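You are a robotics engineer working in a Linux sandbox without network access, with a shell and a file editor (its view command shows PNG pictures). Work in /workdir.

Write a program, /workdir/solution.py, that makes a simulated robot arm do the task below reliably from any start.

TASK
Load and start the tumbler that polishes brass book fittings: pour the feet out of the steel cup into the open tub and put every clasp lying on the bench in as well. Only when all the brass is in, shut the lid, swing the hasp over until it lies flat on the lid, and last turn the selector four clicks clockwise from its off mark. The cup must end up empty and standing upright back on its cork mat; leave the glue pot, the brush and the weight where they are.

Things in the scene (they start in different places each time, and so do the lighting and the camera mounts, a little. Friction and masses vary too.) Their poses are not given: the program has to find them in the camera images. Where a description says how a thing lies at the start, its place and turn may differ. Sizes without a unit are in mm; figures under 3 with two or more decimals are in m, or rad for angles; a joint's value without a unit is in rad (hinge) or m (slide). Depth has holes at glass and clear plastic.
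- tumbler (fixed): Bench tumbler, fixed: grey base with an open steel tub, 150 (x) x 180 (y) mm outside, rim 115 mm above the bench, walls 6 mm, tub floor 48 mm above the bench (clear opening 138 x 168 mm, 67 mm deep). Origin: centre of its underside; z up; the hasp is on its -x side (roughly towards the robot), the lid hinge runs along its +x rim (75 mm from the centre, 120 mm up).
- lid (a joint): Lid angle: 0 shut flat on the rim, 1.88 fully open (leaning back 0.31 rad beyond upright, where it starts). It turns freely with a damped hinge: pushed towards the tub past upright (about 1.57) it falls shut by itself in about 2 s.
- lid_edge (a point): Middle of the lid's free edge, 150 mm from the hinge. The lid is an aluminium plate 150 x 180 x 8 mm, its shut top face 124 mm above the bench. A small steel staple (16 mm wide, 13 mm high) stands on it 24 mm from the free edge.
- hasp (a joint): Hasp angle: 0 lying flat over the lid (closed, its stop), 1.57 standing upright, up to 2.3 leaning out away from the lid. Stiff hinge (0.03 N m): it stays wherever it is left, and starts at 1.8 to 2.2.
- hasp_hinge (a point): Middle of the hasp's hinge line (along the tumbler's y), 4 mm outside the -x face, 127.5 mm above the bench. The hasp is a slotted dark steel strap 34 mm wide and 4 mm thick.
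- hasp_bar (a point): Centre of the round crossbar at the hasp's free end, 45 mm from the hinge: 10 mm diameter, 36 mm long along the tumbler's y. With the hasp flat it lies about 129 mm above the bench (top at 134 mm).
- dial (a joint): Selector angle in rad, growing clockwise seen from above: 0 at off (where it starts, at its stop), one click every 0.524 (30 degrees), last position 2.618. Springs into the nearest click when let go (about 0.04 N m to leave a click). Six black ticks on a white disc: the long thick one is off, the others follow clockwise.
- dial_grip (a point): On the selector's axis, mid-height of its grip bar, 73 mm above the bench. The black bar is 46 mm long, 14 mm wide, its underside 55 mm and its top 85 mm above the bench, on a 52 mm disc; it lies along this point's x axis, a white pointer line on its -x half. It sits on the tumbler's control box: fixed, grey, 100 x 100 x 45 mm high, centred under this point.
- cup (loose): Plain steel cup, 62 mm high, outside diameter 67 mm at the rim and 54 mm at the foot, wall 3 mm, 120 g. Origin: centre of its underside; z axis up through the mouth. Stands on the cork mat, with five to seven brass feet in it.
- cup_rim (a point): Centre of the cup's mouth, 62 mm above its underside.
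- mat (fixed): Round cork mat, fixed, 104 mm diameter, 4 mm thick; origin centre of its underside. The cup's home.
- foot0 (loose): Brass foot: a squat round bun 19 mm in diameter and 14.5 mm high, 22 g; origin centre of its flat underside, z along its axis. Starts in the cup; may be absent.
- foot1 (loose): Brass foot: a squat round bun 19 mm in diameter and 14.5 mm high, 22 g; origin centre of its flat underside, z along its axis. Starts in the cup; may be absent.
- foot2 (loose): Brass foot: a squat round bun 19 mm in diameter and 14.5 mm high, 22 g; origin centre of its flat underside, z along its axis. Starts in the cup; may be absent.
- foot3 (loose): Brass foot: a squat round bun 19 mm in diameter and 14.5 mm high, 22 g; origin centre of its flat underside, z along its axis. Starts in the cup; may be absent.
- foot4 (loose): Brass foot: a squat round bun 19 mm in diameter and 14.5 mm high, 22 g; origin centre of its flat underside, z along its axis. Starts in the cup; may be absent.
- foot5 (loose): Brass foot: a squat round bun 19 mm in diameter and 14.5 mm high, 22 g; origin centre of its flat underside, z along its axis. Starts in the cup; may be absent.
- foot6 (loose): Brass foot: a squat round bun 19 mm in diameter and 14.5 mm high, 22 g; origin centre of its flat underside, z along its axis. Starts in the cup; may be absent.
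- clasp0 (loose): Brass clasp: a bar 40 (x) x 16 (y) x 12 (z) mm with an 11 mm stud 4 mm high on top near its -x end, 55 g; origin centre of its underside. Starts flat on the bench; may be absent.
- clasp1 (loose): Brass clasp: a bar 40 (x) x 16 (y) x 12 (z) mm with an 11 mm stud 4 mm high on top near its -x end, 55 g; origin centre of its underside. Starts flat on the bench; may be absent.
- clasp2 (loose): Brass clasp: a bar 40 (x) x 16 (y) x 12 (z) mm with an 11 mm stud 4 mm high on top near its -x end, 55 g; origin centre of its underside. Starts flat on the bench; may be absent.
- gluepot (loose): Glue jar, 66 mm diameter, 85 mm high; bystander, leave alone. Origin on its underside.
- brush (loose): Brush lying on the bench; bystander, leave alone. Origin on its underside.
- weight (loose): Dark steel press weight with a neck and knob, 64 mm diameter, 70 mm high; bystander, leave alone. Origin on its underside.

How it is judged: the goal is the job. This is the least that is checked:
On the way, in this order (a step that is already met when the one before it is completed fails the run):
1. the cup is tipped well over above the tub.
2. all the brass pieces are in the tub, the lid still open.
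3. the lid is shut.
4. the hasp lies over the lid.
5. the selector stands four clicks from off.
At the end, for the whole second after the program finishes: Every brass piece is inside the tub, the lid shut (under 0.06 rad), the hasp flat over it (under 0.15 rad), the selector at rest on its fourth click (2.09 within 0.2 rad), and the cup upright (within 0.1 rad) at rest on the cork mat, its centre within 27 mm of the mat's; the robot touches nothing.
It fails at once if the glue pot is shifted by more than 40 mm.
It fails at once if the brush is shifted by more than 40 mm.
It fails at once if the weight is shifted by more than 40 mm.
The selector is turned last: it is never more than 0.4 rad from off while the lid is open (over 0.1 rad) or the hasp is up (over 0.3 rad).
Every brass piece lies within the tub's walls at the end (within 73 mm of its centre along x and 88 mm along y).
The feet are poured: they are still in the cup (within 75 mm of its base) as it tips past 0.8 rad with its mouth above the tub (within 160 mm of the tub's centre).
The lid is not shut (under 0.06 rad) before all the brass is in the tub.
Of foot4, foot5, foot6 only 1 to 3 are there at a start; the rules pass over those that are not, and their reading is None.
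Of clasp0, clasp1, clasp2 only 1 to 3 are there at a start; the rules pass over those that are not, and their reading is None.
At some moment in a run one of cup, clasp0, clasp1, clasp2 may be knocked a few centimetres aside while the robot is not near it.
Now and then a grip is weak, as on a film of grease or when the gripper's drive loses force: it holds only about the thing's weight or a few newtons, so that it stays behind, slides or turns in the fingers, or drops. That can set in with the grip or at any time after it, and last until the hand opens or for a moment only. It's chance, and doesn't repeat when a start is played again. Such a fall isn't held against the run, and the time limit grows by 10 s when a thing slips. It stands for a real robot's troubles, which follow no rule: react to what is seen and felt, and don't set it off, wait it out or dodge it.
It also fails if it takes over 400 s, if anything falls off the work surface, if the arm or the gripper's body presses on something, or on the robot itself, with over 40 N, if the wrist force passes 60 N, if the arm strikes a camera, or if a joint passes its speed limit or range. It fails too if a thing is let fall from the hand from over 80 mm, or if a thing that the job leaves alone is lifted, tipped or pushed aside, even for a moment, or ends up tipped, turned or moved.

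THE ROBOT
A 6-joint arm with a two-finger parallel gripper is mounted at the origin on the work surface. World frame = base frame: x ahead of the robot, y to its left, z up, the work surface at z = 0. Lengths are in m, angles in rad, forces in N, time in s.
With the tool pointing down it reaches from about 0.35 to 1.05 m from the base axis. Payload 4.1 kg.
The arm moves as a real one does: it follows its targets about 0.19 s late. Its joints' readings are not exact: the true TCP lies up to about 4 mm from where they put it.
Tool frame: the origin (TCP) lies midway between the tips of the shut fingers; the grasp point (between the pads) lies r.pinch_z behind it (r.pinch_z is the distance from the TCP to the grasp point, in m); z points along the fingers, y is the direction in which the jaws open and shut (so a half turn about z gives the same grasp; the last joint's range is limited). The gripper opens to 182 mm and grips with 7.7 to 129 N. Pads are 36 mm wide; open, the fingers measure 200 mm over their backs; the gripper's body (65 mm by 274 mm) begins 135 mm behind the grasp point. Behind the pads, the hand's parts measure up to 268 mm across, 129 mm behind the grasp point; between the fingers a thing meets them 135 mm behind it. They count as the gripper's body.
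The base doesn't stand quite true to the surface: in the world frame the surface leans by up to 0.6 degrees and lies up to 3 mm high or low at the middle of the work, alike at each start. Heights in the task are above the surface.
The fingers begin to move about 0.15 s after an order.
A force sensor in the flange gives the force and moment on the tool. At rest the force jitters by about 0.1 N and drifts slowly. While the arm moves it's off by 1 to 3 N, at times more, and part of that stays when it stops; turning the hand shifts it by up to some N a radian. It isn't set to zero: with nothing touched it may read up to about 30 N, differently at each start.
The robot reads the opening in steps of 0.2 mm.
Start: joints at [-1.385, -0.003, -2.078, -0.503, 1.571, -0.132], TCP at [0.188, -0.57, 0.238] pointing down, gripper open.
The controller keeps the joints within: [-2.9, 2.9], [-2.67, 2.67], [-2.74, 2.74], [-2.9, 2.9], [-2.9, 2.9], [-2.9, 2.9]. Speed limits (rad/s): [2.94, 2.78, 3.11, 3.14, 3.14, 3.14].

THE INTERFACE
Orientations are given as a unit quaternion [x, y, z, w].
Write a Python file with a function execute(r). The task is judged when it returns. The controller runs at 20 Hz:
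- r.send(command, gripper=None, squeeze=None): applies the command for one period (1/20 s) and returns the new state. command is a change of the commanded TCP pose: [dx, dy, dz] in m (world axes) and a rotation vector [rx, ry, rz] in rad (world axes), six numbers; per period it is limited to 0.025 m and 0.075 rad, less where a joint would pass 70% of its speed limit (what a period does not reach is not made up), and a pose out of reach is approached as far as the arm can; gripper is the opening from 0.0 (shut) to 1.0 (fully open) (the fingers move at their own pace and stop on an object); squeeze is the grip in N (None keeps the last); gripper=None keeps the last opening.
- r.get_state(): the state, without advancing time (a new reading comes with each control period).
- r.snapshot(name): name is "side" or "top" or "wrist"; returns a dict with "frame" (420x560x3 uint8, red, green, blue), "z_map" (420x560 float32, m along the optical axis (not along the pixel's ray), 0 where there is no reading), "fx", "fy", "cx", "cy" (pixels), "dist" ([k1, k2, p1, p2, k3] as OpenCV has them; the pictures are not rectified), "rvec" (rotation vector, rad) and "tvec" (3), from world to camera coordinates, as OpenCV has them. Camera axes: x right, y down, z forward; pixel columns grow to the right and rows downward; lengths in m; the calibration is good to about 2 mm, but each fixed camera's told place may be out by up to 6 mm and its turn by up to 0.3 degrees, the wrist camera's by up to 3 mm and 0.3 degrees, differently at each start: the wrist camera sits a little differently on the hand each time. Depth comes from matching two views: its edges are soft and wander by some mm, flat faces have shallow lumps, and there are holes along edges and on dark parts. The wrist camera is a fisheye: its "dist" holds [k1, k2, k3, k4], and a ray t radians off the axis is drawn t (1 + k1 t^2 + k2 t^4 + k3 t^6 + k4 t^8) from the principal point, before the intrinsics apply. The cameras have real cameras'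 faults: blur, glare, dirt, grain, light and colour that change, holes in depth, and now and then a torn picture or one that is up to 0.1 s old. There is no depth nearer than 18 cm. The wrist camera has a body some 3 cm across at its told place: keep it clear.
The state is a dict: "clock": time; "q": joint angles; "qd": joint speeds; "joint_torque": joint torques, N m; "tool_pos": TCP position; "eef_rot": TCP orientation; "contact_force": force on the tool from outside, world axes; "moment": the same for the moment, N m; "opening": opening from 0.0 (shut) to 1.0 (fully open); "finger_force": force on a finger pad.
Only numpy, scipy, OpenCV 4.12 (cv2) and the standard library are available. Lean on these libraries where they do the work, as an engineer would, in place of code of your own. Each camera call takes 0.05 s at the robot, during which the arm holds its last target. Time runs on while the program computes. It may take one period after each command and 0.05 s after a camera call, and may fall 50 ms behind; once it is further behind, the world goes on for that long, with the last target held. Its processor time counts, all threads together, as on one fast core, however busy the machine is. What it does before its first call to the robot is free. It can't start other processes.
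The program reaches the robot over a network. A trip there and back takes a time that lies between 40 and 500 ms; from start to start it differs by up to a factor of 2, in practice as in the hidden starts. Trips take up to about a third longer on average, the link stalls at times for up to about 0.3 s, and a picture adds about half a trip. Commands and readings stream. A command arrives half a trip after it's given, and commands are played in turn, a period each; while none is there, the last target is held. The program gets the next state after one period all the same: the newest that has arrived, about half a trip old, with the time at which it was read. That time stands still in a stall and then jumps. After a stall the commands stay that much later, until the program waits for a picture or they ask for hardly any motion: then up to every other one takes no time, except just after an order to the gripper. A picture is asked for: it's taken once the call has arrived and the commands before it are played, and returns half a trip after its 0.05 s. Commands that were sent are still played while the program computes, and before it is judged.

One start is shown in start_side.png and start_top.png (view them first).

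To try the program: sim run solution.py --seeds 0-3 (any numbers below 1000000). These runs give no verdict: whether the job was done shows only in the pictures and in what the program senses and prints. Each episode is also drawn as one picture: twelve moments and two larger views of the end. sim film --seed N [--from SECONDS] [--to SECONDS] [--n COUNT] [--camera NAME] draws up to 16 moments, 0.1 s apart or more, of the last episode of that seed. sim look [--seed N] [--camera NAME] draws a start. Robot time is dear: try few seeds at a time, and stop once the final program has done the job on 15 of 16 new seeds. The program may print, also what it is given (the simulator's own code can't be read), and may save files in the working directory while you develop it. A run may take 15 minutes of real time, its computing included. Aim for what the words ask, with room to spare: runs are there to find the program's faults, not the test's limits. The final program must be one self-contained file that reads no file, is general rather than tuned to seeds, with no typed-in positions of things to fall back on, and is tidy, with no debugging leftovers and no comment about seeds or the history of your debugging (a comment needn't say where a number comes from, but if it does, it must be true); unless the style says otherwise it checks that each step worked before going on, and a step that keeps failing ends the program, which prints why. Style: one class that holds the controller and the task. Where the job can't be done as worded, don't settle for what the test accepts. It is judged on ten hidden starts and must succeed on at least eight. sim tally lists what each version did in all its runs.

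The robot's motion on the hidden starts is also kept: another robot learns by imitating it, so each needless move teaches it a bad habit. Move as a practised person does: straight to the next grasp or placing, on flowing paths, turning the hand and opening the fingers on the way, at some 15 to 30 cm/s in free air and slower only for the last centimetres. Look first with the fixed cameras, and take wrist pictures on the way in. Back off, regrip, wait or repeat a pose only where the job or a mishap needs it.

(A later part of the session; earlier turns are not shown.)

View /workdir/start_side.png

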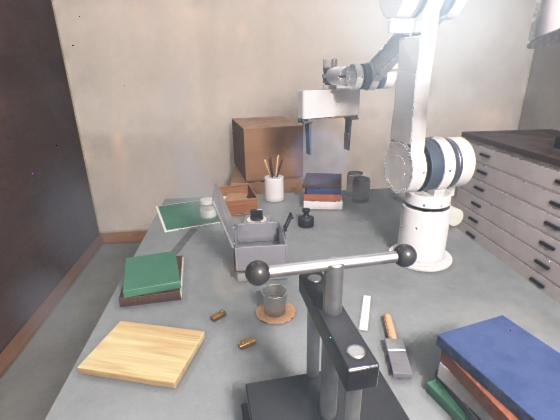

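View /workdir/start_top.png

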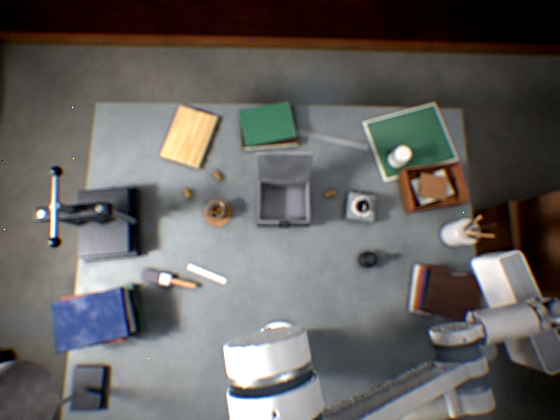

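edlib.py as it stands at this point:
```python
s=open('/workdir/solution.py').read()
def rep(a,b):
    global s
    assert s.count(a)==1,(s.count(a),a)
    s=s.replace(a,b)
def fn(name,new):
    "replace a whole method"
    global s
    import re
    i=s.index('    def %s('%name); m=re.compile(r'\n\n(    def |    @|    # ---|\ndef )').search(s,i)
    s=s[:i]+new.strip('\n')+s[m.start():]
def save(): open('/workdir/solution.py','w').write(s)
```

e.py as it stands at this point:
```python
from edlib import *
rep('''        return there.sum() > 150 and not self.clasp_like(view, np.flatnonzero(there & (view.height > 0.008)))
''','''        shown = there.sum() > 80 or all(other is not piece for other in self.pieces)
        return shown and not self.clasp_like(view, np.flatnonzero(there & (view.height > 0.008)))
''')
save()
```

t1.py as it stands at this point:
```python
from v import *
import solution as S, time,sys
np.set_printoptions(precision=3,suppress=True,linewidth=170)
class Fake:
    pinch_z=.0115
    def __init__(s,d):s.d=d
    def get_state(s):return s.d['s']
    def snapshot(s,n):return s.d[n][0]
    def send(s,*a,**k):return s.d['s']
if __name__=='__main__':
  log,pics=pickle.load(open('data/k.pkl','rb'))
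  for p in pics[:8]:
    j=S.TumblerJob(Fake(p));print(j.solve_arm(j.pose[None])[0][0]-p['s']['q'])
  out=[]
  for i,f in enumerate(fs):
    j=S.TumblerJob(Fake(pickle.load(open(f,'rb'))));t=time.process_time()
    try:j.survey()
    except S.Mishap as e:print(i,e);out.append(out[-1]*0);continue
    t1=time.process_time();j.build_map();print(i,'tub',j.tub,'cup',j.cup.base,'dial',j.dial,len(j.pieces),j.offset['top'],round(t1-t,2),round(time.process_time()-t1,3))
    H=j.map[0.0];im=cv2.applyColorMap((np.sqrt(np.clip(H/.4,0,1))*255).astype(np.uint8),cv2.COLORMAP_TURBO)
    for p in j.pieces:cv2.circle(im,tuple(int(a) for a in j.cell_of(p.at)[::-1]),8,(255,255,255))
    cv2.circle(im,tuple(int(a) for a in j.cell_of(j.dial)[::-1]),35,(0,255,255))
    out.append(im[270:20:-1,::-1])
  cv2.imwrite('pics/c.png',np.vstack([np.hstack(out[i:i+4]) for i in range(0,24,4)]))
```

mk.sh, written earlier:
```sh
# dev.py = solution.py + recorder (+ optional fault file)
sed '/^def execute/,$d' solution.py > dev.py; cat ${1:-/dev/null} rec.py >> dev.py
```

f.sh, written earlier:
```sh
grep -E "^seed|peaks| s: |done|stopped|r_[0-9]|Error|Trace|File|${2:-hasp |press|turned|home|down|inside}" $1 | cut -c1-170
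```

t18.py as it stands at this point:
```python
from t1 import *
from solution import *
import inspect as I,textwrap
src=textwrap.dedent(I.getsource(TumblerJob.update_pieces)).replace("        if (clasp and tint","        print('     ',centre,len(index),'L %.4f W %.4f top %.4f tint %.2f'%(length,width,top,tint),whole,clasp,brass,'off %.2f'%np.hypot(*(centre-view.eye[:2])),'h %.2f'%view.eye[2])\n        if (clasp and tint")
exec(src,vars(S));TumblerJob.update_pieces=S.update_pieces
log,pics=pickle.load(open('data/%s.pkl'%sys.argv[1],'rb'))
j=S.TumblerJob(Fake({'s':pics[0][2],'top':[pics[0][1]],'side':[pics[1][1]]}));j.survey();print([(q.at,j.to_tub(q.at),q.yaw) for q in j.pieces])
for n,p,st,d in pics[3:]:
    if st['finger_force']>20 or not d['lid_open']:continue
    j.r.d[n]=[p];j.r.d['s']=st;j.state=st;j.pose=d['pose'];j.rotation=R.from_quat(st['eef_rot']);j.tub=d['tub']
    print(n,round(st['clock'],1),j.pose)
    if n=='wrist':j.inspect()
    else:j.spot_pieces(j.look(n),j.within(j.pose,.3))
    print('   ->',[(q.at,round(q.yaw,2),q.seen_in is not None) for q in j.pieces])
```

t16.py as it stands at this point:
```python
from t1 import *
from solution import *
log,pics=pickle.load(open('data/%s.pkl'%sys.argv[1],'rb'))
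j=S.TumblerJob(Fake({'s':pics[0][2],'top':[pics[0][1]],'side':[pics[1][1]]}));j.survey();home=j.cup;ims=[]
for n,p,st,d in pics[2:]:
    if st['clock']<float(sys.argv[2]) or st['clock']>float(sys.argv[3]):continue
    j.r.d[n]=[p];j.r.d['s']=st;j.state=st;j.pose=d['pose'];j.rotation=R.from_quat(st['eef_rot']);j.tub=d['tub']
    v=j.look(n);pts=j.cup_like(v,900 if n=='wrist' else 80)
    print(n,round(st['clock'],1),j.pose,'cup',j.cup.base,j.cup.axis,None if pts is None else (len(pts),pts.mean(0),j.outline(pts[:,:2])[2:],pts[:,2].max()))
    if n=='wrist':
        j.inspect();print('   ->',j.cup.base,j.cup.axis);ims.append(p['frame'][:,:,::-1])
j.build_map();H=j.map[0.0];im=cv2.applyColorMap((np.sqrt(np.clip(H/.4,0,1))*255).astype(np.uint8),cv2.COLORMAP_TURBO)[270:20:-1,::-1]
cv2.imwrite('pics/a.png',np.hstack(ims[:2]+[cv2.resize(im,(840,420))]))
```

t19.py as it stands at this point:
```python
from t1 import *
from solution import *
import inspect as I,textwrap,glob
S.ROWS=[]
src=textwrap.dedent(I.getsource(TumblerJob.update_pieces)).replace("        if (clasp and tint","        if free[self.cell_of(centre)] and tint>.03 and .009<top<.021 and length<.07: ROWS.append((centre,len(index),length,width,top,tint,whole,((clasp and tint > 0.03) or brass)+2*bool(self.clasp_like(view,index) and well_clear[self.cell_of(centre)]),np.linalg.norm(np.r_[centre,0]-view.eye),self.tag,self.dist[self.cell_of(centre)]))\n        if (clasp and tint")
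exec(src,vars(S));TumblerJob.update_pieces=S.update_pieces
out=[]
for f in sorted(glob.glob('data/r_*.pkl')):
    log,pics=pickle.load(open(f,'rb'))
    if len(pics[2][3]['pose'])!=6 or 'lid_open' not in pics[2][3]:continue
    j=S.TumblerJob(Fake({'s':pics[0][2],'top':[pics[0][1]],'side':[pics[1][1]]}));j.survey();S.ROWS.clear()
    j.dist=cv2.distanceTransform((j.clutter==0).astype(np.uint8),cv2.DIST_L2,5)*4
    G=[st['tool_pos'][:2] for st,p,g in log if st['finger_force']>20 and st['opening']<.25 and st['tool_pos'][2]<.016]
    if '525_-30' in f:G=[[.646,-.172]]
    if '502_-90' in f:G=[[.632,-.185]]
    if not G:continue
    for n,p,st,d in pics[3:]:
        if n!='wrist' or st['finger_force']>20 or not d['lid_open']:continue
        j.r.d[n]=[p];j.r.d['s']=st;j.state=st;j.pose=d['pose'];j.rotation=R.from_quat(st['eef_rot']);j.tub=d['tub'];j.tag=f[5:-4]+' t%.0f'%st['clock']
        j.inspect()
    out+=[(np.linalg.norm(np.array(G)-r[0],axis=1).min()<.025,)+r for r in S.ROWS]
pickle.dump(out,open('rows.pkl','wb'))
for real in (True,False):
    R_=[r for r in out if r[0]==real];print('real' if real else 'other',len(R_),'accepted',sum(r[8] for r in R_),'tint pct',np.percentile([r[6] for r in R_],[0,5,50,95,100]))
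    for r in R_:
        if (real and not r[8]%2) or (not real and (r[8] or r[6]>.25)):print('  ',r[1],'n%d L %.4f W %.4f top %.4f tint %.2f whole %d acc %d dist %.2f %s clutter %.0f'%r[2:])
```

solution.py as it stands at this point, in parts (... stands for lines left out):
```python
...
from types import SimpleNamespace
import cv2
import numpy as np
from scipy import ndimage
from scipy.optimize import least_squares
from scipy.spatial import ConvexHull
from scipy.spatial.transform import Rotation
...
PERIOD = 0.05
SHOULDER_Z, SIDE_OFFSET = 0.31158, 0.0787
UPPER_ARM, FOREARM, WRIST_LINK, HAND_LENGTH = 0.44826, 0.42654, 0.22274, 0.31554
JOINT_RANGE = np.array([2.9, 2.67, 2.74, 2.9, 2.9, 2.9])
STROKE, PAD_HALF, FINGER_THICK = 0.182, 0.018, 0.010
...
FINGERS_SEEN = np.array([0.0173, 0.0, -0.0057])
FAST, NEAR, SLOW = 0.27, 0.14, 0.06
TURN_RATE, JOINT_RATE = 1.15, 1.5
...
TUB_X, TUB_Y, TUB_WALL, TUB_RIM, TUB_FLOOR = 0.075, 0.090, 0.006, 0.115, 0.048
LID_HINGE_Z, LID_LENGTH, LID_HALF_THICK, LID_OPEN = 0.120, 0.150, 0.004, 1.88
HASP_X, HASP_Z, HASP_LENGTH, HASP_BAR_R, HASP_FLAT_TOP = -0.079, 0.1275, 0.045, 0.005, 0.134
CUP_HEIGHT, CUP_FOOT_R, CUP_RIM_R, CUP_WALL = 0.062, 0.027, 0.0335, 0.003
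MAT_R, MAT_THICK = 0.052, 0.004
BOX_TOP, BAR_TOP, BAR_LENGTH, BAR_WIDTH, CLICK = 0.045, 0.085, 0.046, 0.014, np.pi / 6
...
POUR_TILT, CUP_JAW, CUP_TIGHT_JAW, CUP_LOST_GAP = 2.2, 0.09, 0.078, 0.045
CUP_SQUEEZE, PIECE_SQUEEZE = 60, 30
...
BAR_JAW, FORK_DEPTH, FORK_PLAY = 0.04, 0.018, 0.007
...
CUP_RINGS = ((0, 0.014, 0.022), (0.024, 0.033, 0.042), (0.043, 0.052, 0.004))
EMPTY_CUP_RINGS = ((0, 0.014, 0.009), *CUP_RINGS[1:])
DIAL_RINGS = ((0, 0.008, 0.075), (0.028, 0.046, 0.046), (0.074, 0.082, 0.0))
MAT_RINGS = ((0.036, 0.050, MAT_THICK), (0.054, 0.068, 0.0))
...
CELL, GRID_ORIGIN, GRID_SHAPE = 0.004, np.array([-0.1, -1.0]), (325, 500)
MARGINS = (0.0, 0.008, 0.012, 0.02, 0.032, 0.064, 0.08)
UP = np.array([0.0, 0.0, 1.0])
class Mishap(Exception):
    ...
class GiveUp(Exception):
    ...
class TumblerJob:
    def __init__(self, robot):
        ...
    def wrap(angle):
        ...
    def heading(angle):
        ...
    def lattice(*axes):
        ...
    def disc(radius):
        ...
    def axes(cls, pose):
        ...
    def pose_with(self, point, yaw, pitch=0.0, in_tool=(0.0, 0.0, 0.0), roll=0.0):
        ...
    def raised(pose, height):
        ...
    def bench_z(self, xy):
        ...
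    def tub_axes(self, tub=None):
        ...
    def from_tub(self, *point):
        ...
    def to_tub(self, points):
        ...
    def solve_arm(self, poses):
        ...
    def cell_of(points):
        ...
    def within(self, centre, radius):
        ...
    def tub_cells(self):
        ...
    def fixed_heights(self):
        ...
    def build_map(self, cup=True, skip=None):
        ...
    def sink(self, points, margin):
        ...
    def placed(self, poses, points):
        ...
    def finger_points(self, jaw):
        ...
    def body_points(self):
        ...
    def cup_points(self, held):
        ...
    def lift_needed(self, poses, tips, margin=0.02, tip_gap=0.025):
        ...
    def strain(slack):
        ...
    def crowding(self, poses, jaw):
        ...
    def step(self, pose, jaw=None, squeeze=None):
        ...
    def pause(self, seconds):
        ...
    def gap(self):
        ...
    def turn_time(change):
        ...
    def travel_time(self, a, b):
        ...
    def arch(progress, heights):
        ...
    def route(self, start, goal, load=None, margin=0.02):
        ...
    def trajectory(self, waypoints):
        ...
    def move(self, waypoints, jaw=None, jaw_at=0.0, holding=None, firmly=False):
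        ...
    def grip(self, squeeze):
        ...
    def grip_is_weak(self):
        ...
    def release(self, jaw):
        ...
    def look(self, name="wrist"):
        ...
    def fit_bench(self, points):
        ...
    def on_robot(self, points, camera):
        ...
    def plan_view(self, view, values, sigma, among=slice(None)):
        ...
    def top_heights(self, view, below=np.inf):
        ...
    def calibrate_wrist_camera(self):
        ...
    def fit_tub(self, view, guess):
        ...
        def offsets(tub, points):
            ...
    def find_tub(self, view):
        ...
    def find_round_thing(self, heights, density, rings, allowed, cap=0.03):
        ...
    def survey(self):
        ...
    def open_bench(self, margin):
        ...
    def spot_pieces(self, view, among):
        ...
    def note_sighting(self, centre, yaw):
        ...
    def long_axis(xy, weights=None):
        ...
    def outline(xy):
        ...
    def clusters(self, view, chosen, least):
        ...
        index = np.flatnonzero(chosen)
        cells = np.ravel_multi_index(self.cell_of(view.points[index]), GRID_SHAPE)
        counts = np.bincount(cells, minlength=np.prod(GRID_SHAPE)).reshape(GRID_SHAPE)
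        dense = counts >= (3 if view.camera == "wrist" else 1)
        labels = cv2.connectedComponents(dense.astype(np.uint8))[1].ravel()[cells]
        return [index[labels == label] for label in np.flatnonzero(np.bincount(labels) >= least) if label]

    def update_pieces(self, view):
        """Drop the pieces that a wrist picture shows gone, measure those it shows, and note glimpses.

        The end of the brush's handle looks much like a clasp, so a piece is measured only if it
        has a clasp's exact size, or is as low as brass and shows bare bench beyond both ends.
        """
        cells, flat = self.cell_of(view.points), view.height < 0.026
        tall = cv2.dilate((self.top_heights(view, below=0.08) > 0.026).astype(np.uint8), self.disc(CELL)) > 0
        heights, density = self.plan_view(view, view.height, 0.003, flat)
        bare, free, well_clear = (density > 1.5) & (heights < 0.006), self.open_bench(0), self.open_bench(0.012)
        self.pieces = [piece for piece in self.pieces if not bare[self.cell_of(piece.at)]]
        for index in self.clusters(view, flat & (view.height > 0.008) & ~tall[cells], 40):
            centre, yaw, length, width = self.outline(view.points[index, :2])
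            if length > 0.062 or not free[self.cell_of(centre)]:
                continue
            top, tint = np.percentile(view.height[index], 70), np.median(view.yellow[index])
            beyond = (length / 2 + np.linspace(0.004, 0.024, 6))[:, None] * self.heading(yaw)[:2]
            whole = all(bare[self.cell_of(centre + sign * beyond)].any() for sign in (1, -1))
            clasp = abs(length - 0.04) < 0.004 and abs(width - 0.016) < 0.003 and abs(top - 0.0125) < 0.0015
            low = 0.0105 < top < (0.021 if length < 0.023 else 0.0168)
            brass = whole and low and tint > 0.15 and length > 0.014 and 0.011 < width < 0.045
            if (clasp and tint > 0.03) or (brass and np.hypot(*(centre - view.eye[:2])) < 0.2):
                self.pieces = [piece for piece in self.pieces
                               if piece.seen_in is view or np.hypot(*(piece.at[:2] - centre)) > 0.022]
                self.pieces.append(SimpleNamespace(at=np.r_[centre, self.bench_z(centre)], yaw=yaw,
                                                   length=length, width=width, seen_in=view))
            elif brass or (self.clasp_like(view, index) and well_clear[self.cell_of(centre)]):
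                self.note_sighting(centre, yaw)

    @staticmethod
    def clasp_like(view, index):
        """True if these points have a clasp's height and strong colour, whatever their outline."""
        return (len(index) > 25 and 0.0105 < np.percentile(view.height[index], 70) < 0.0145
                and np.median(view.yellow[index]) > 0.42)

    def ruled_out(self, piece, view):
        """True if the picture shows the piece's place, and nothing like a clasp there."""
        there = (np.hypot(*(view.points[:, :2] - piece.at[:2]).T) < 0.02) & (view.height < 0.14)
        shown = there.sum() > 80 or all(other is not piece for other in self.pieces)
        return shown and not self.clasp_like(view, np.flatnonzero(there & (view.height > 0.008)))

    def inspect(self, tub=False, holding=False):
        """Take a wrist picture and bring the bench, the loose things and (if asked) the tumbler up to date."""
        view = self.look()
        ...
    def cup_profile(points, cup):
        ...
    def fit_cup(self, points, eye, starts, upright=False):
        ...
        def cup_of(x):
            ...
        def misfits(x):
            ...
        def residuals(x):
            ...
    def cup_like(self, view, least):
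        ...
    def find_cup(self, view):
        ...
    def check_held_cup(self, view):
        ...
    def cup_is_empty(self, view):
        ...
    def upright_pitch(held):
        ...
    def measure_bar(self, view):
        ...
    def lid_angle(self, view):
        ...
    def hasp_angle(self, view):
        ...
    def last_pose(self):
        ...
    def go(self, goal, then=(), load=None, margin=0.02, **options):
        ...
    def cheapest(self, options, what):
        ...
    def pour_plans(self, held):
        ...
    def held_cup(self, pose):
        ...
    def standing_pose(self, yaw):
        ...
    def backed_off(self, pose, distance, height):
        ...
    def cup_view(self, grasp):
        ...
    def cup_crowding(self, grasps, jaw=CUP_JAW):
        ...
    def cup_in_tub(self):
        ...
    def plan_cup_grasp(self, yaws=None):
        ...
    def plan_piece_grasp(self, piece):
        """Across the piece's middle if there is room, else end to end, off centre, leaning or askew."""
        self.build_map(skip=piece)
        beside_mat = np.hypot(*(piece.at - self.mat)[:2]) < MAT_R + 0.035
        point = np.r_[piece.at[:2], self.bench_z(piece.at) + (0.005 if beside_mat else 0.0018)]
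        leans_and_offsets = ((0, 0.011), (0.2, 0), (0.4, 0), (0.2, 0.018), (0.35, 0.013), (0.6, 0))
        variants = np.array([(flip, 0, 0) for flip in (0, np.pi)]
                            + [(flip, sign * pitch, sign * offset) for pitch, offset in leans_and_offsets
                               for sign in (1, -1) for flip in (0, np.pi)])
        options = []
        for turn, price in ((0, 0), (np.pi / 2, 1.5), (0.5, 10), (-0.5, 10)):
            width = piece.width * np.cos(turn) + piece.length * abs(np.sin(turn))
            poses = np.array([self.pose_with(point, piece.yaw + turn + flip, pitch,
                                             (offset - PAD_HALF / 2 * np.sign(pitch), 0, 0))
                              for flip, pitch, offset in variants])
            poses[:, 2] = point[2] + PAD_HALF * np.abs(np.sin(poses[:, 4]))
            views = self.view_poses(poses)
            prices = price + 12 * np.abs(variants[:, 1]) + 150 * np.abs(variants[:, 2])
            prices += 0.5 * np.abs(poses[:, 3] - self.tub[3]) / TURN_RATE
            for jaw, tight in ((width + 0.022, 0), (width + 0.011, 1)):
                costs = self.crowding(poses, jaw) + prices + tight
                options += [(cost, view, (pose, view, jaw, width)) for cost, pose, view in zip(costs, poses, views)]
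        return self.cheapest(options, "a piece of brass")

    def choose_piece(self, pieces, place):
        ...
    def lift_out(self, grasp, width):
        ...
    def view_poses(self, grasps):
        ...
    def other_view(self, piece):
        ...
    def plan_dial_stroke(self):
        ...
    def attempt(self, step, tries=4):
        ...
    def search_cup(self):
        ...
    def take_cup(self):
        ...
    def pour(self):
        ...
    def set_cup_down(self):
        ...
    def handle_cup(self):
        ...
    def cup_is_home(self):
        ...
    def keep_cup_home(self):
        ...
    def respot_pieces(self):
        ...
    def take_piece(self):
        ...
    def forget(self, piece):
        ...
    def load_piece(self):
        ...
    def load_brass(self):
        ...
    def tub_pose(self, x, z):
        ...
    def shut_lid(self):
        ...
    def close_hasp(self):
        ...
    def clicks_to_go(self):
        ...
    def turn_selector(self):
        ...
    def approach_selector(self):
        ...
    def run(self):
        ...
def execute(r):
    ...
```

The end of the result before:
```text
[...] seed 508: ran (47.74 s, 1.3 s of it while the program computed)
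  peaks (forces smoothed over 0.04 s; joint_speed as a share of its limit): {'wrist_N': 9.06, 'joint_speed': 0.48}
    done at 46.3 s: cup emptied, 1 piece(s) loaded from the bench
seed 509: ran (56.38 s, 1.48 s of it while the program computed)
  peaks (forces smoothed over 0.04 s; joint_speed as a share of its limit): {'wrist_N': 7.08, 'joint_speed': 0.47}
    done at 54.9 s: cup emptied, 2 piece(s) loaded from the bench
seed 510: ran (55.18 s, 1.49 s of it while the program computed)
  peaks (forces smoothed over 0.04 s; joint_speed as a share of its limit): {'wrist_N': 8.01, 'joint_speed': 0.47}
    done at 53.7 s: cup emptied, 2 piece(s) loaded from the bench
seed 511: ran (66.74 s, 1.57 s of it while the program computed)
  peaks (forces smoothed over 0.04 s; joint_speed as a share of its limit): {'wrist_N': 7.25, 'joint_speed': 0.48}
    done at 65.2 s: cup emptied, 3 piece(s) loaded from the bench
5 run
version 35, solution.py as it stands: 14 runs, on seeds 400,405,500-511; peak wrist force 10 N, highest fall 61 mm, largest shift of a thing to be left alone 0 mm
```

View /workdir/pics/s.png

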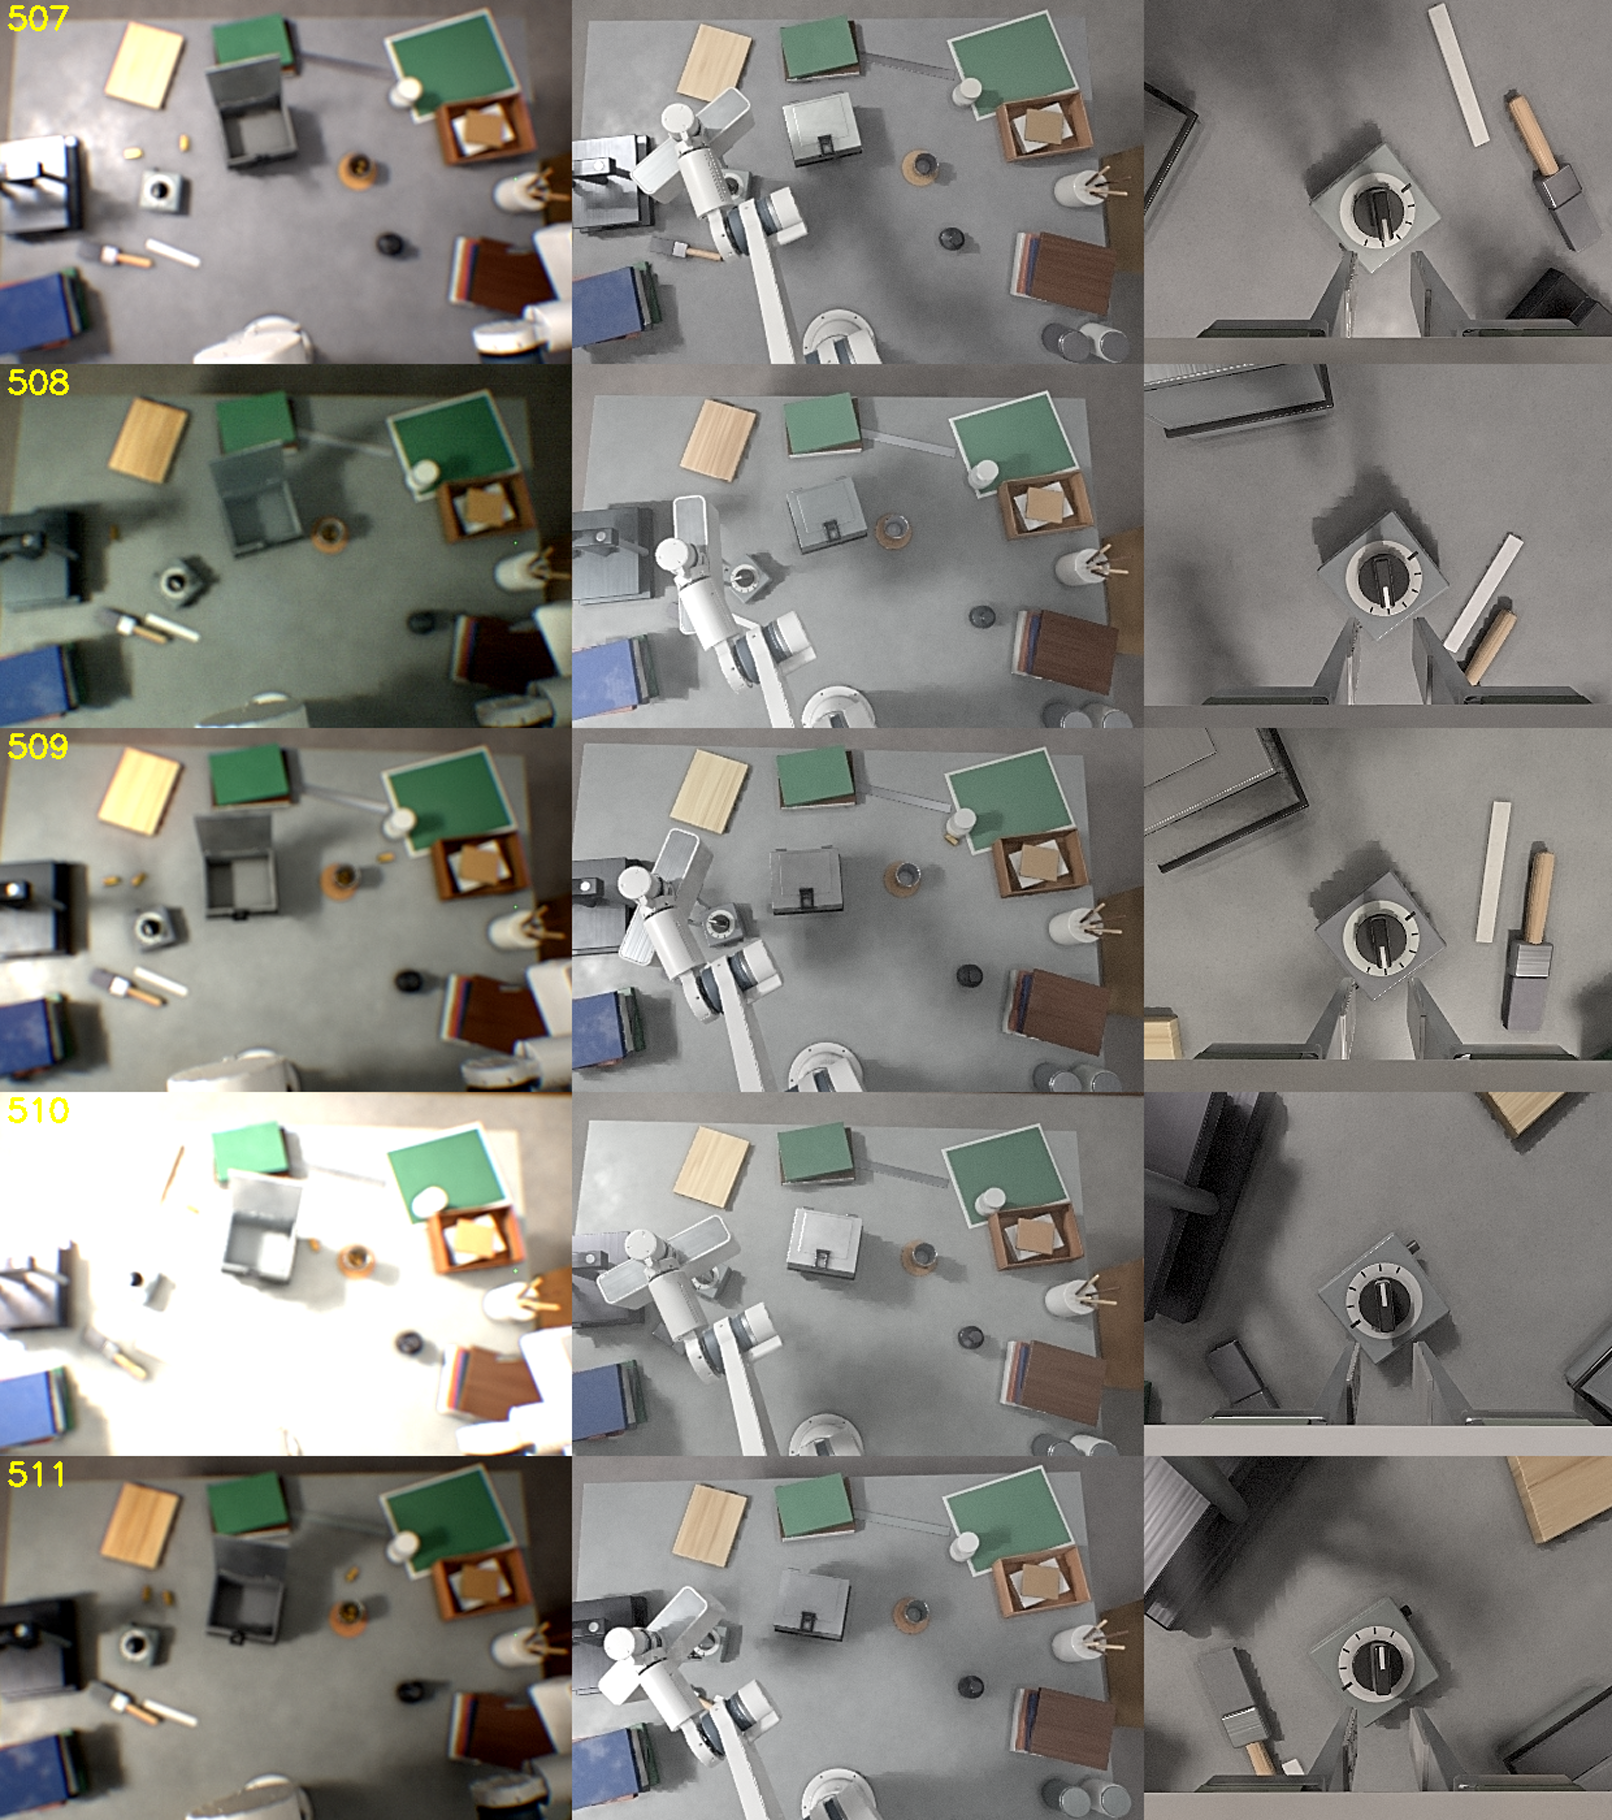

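```bash
cd /workdir && sh mk.sh; sim run dev.py --seeds 509 > o.txt 2>&1; sh f.sh o.txt; n=$(grep -o 'r_[0-9]*_-*[0-9]*' o.txt); sed -i 's/src=textwrap.dedent(I.getsource(TumblerJob.update_pieces))/src=textwrap.dedent(I.getsource(TumblerJob.update_pieces)).replace("if length > 0.062 or not free[self.cell_of(centre)]:","if length > 0.1:")/; s/whole,clasp,brass,/whole,clasp,brass,"free",free[self.cell_of(centre)],/; s/"free"/\\"free\\"/' t18.py; OMP_NUM_THREADS=1 python3 t18.py $n | cut -c1-230; python3 - $n <<'EOF'
import pickle,sys,cv2,numpy as np
log,pics=pickle.load(open('data/%s.pkl'%sys.argv[1],'rb'))
w=[(p[2]['clock'],p[1]['frame'][:300,:,::-1].copy()) for p in pics if p[0]=='wrist' and p[3]['lid_open'] and p[2]['finger_force']<20][1:7]
for t,i in w:cv2.putText(i,'%.1f'%t,(5,22),0,.8,(0,255,255),2)
w=[i for t,i in w];w+=[w[0]*0]*(6-len(w))
cv2.imwrite('pics/a.png',np.vstack([np.hstack(w[:3]),np.hstack(w[3:])]))
EOF
```

View /workdir/pics/a.png

```text
seed 509: ran (63.82 s, 1.81 s of it while the program computed)
  peaks (forces smoothed over 0.04 s; joint_speed as a share of its limit): {'wrist_N': 8.8, 'joint_speed': 0.47}
    37.2 s: load_piece: the load slipped out of the fingers
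    done at 62.3 s: cup emptied, 2 piece(s) loaded from the bench
    r_530_69
seed 509 drawn, picture: /workdir/pics/film_132_509.png
[(array([0.537, 0.427, 0.004]), array([0.04 , 0.353, 0.001]), np.float64(1.8210906923594634)), (array([0.542, 0.35 , 0.004]), array([0.039, 0.275, 0.001]), np.float64(2.2625550251997817)), (array([ 0.62 , -0.326,  0.002]), array([
wrist 4.8 [ 0.546 -0.236  0.146 -2.094 -0.578  0.   ]
      [0.234 0.278] 77 L 0.0336 W 0.0121 top 0.0164 tint 0.31 False False False free True off 0.73 h 0.31
      [ 0.574 -0.202] 94 L 0.0161 W 0.0147 top 0.0225 tint 0.73 False False False free False off 0.25 h 0.31
      [ 0.628 -0.334] 544 L 0.0391 W 0.0180 top 0.0118 tint 0.72 True True True free True off 0.20 h 0.31
      [ 0.77  -0.016] 47 L 0.0275 W 0.0017 top 0.0139 tint 0.03 False False False free False off 0.51 h 0.31
   -> [(array([0.537, 0.427, 0.004]), np.float64(1.82), False), (array([0.542, 0.35 , 0.004]), np.float64(2.26), False), (array([ 0.628, -0.334,  0.001]), np.float64(1.74), True)]
wrist 21.4 [ 0.57  -0.172  0.143 -1.985  0.     0.   ]
      [ 0.557 -0.21 ] 286 L 0.0378 W 0.0375 top 0.0083 tint -0.03 True False False free False off 0.05 h 0.38
      [ 0.676 -0.343] 390 L 0.0384 W 0.0176 top 0.0116 tint 0.65 True True True free False off 0.16 h 0.38
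   -> [(array([0.537, 0.427, 0.004]), np.float64(1.82), False), (array([0.542, 0.35 , 0.004]), np.float64(2.26), False), (array([ 0.676, -0.343,  0.001]), np.float64(0.96), True)]
wrist 24.9 [ 0.52   0.377  0.077 -0.879  0.     0.   ]
      [0.549 0.35 ] 788 L 0.0398 W 0.0156 top 0.0122 tint 0.67 True True True free True off 0.04 h 0.32
      [0.551 0.416] 51 L 0.0110 W 0.0040 top 0.0118 tint 0.52 True False False free True off 0.10 h 0.32
   -> [(array([0.537, 0.427, 0.004]), np.float64(1.82), False), (array([ 0.676, -0.343,  0.001]), np.float64(0.96), True), (array([0.549, 0.35 , 0.003]), np.float64(2.41), True)]
wrist 32.1 [ 0.528  0.461  0.079 -1.321  0.     0.   ]
      [0.269 0.462] 47 L 0.0179 W 0.0073 top 0.0175 tint -0.04 True False False free False off 0.30 h 0.32
      [0.543 0.428] 779 L 0.0401 W 0.0155 top 0.0121 tint 0.63 True True True free True off 0.05 h 0.32
   -> [(array([ 0.676, -0.343,  0.001]), np.float64(0.96), True), (array([0.543, 0.428, 0.003]), np.float64(1.83), True)]
wrist 36.2 [ 0.529  0.28   0.104 -0.889  0.     0.   ]
   -> [(array([ 0.676, -0.343,  0.001]), np.float64(0.96), True), (array([0.543, 0.428, 0.003]), np.float64(1.83), True)]
top 36.7 [ 0.529  0.28   0.104 -0.889  0.     0.   ]
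   -> [(array([ 0.676, -0.343,  0.001]), np.float64(0.96), True), (array([0.543, 0.428, 0.003]), np.float64(1.83), True)]
side 37.2 [ 0.529  0.28   0.104 -0.889  0.     0.   ]
   -> [(array([ 0.676, -0.343,  0.001]), np.float64(0.96), True), (array([0.543, 0.428, 0.003]), np.float64(1.83), True)]
wrist 39.3 [ 0.53   0.47   0.079 -1.325  0.     0.   ]
      [0.54  0.426] 799 L 0.0402 W 0.0154 top 0.0122 tint 0.66 True True True free True off 0.04 h 0.32
      [0.526 0.539] 46 L 0.0077 W 0.0017 top 0.0170 tint -0.05 True False False free False off 0.16 h 0.32
   -> [(array([ 0.676, -0.343,  0.001]), np.float64(0.96), True), (array([0.54 , 0.426, 0.003]), np.float64(1.82), True)]
wrist 46.2 [0.587 0.071 0.297 0.091 0.    0.   ]
      [ 0.672 -0.339] 100 L 0.0337 W 0.0155 top 0.0119 tint 0.65 True False True free False off 0.42 h 0.54
   -> [(array([ 0.676, -0.343,  0.001]), np.float64(0.96), True)]
wrist 50.0 [0.405 0.058 0.228 0.088 0.    0.   ]
      [0.229 0.28 ] 43 L 0.0201 W 0.0025 top 0.0149 tint 0.28 False False False free True off 0.33 h 0.47
      [0.236 0.317] 58 L 0.0263 W 0.0129 top 0.0188 tint 0.32 True False False free False off 0.35 h 0.47
      [ 0.556 -0.216] 67 L 0.0347 W 0.0098 top 0.0092 tint -0.05 True False False free False off 0.29 h 0.47
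      [ 0.673 -0.342] 183 L 0.0410 W 0.0208 top 0.0119 tint 0.60 True False True free False off 0.45 h 0.47
   -> [(array([ 0.676, -0.343,  0.001]), np.float64(0.96), True)]
```

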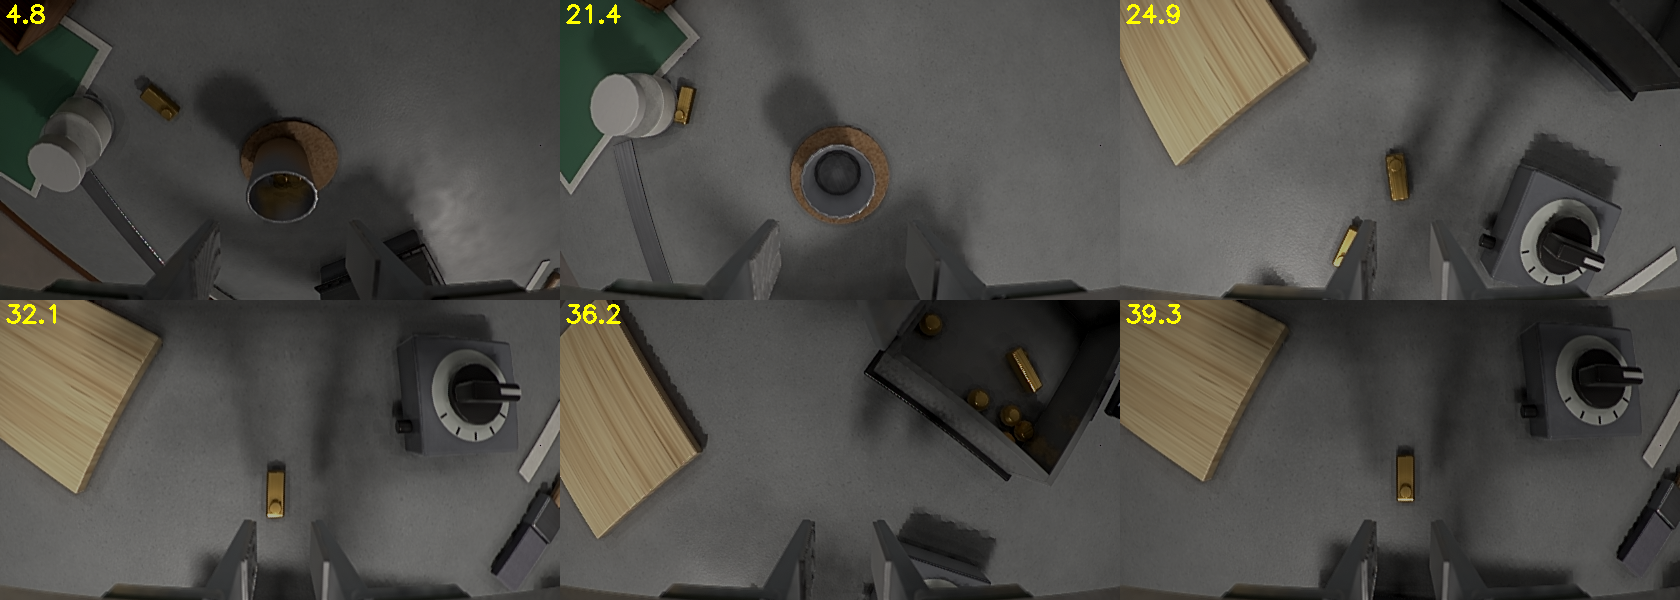

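```bash
cd /workdir && cat > e.py <<'EOF'
from edlib import *
fn('update_pieces','''
    def update_pieces(self, view):
        """Drop the pieces that a wrist picture shows gone, measure those it shows, and note glimpses.

        The end of the brush's handle looks much like a clasp, so a piece is measured only if it
        has a clasp's exact size, or is as low as brass and shows bare bench beyond both ends.
        """
        cells, flat = self.cell_of(view.points), view.height < 0.026
        tall = cv2.dilate((self.top_heights(view, below=0.08) > 0.026).astype(np.uint8), self.disc(CELL)) > 0
        heights, density = self.plan_view(view, view.height, 0.003, flat)
        bare, free, likely = (density > 1.5) & (heights < 0.006), self.open_bench(0), self.open_bench(0.012)
        for piece in self.pieces:
            if bare[self.cell_of(piece.at)]:
                self.forget(piece)
                likely |= self.within(piece.at, 0.12)  # it may have been knocked up against something
        for index in self.clusters(view, flat & (view.height > 0.008) & ~tall[cells], 40):
            centre, yaw, length, width = self.outline(view.points[index, :2])
            if length > 0.062:
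                continue
            top, tint = np.percentile(view.height[index], 70), np.median(view.yellow[index])
            beyond = (length / 2 + np.linspace(0.004, 0.024, 6))[:, None] * self.heading(yaw)[:2]
            whole = all(bare[self.cell_of(centre + sign * beyond)].any() for sign in (1, -1))
            clasp = abs(length - 0.04) < 0.004 and abs(width - 0.016) < 0.003 and abs(top - 0.0125) < 0.0015
            low = 0.0105 < top < (0.021 if length < 0.023 else 0.0168)
            brass = whole and low and tint > 0.15 and length > 0.014 and 0.011 < width < 0.045
            cell, golden = self.cell_of(centre), self.clasp_like(view, index)
            credible = free[cell] or (golden and whole and length > 0.03)
            if credible and ((clasp and tint > 0.03) or (brass and np.hypot(*(centre - view.eye[:2])) < 0.2)):
                self.pieces = [piece for piece in self.pieces
                               if piece.seen_in is view or np.hypot(*(piece.at[:2] - centre)) > 0.022]
                self.pieces.append(SimpleNamespace(at=np.r_[centre, self.bench_z(centre)], yaw=yaw,
                                                   length=length, width=width, seen_in=view))
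                # The fixed cameras' outlines are soft: trim those of nearby things to what is seen here.
                clear = bare & ~tall
                clear[self.cell_of(view.points[index])] = True
                self.clutter[clear & self.within(centre, 0.05) & (self.clutter < 0.12)] = 0
            elif (credible and brass) or (golden and likely[cell]):
                self.note_sighting(centre, yaw)
''')
rep("leans_and_offsets = ((0, 0.011), (0.2, 0)","leans_and_offsets = ((0, 0.011), (0, 0.018), (0.2, 0)")
save()
EOF
python3 e.py; awk 'length>120' solution.py; cat > t21.py <<'EOF'
from t1 import *
from solution import *
log,pics=pickle.load(open('data/r_530_69.pkl','rb'))
j=S.TumblerJob(Fake({'s':pics[0][2],'top':[pics[0][1]],'side':[pics[1][1]]}));j.survey();ims=[]
def draw(P=None,jaw=0):
    i,k=j.cell_of(np.array([.68,-.35]));H=j.clutter[i-25:i+25,k-25:k+25]
    im=cv2.resize(cv2.applyColorMap((np.sqrt(np.clip(H/.2,0,1))*255).astype(np.uint8),cv2.COLORMAP_TURBO),None,fx=12,fy=12,interpolation=0)
    px=lambda q:tuple(int(a) for a in (((q[:2]-GRID_ORIGIN)/CELL-[i-25,k-25]+.5)*12)[::-1])
    if P is not None:
        for q in v.points[(v.height>.03)&(v.height<.065)][::2]:cv2.circle(im,px(q),1,(255,0,255),-1)
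        for q in v.points[(v.height>.009)&(v.height<.015)&(v.yellow>.4)]:cv2.circle(im,px(q),1,(0,255,255),-1)
        for w in (jaw,.04):
            for q in j.placed(P[None],j.finger_points(w))[0]:
                if q[2]<.09:cv2.circle(im,px(q),2,(255,255,255),-1)
    ims.append(im)
draw()
for n,p,st,d in pics[3:]:
    if n!='wrist' or st['finger_force']>20 or st['clock']>22:continue
    j.r.d[n]=[p];j.r.d['s']=st;j.state=st;j.pose=d['pose'];j.rotation=R.from_quat(st['eef_rot']);j.tub=d['tub'];v=j.inspect()
    print([(q.at,q.seen_in is not None) for q in j.pieces])
a=j.plan_piece_grasp(j.pieces[-1]);print(a,j.crowding(a[0][None],a[2]),j.lift_out(a[0],a[3]));draw(a[0],a[2])
cv2.imwrite('pics/a.png',np.hstack(ims))
EOF
OMP_NUM_THREADS=1 python3 t21.py; sed -i 's/"        if (clasp and tint","/"        if credible and ((","/; s/\\n        if (clasp and tint"/\\n        if credible and (("/; s/if free\[self.cell_of(centre)\] and tint>.03/if (credible or (golden and likely[cell])) and tint>.03/; s/well_clear\[self.cell_of(centre)\]/likely[cell]/' t19.py; OMP_NUM_THREADS=1 python3 t19.py | sed -n '/^other/,$p'
```

View /workdir/pics/a.png

```text
[(array([0.537, 0.427, 0.004]), False), (array([0.542, 0.35 , 0.004]), False), (array([ 0.628, -0.334,  0.001]), True)]
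[(array([0.537, 0.427, 0.004]), False), (array([0.542, 0.35 , 0.004]), False), (array([ 0.676, -0.343,  0.001]), True)]
(array([ 0.661, -0.333,  0.003, -0.611,  0.   ,  0.   ]), array([ 0.632, -0.313,  0.075, -0.611,  0.   ,  0.   ]), np.float64(0.06035321044921875), np.float64(0.03835321044921875)) [1.9] [(array([ 0.661, -0.333,  0.015, -0.611,  0.   ,  0.   ]), 0.14), (array([ 0.654, -0.326,  0.038, -0.611,  0.   ,  0.   ]), 0.14), (array([ 0.654, -0.326,  0.086, -0.611,  0.   ,  0.   ]), 0.14)]
other 14 accepted 17 tint pct [0.035 0.191 0.453 0.677 0.72 ]
   [0.272 0.399] n43 L 0.0299 W 0.0028 top 0.0151 tint 0.28 whole 1 acc 0 dist 0.67 r_525_-30 t35 clutter 4
   [0.234 0.278] n77 L 0.0336 W 0.0121 top 0.0164 tint 0.31 whole 0 acc 0 dist 0.79 r_530_69 t5 clutter 9
   [ 0.628 -0.334] n544 L 0.0391 W 0.0180 top 0.0118 tint 0.72 whole 1 acc 3 dist 0.37 r_530_69 t5 clutter 40
   [ 0.676 -0.343] n390 L 0.0384 W 0.0176 top 0.0116 tint 0.65 whole 1 acc 3 dist 0.41 r_530_69 t21 clutter 0
   [ 0.672 -0.339] n100 L 0.0337 W 0.0155 top 0.0119 tint 0.65 whole 1 acc 1 dist 0.68 r_530_69 t46 clutter 0
   [0.229 0.28 ] n43 L 0.0201 W 0.0025 top 0.0149 tint 0.28 whole 0 acc 0 dist 0.58 r_530_69 t50 clutter 4
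   [ 0.673 -0.342] n183 L 0.0410 W 0.0208 top 0.0119 tint 0.60 whole 1 acc 1 dist 0.65 r_530_69 t50 clutter 0
   [0.265 0.32 ] n43 L 0.0191 W 0.0035 top 0.0155 tint 0.28 whole 0 acc 0 dist 0.58 r_552_75 t32 clutter 4
   [0.279 0.352] n216 L 0.0551 W 0.0148 top 0.0170 tint 0.34 whole 1 acc 0 dist 0.68 r_557_-77 t70 clutter 11
   [0.59  0.169] n578 L 0.0397 W 0.0195 top 0.0123 tint 0.53 whole 1 acc 3 dist 0.38 r_563_3 t6 clutter 116
   [0.59  0.171] n418 L 0.0389 W 0.0147 top 0.0124 tint 0.63 whole 1 acc 3 dist 0.42 r_563_3 t22 clutter 119
   [0.586 0.171] n553 L 0.0391 W 0.0177 top 0.0122 tint 0.61 whole 1 acc 3 dist 0.38 r_563_3 t24 clutter 119
   [ 0.327 -0.371] n844 L 0.0426 W 0.0362 top 0.0208 tint 0.37 whole 0 acc 0 dist 0.39 r_596_-18 t24 clutter 104
```

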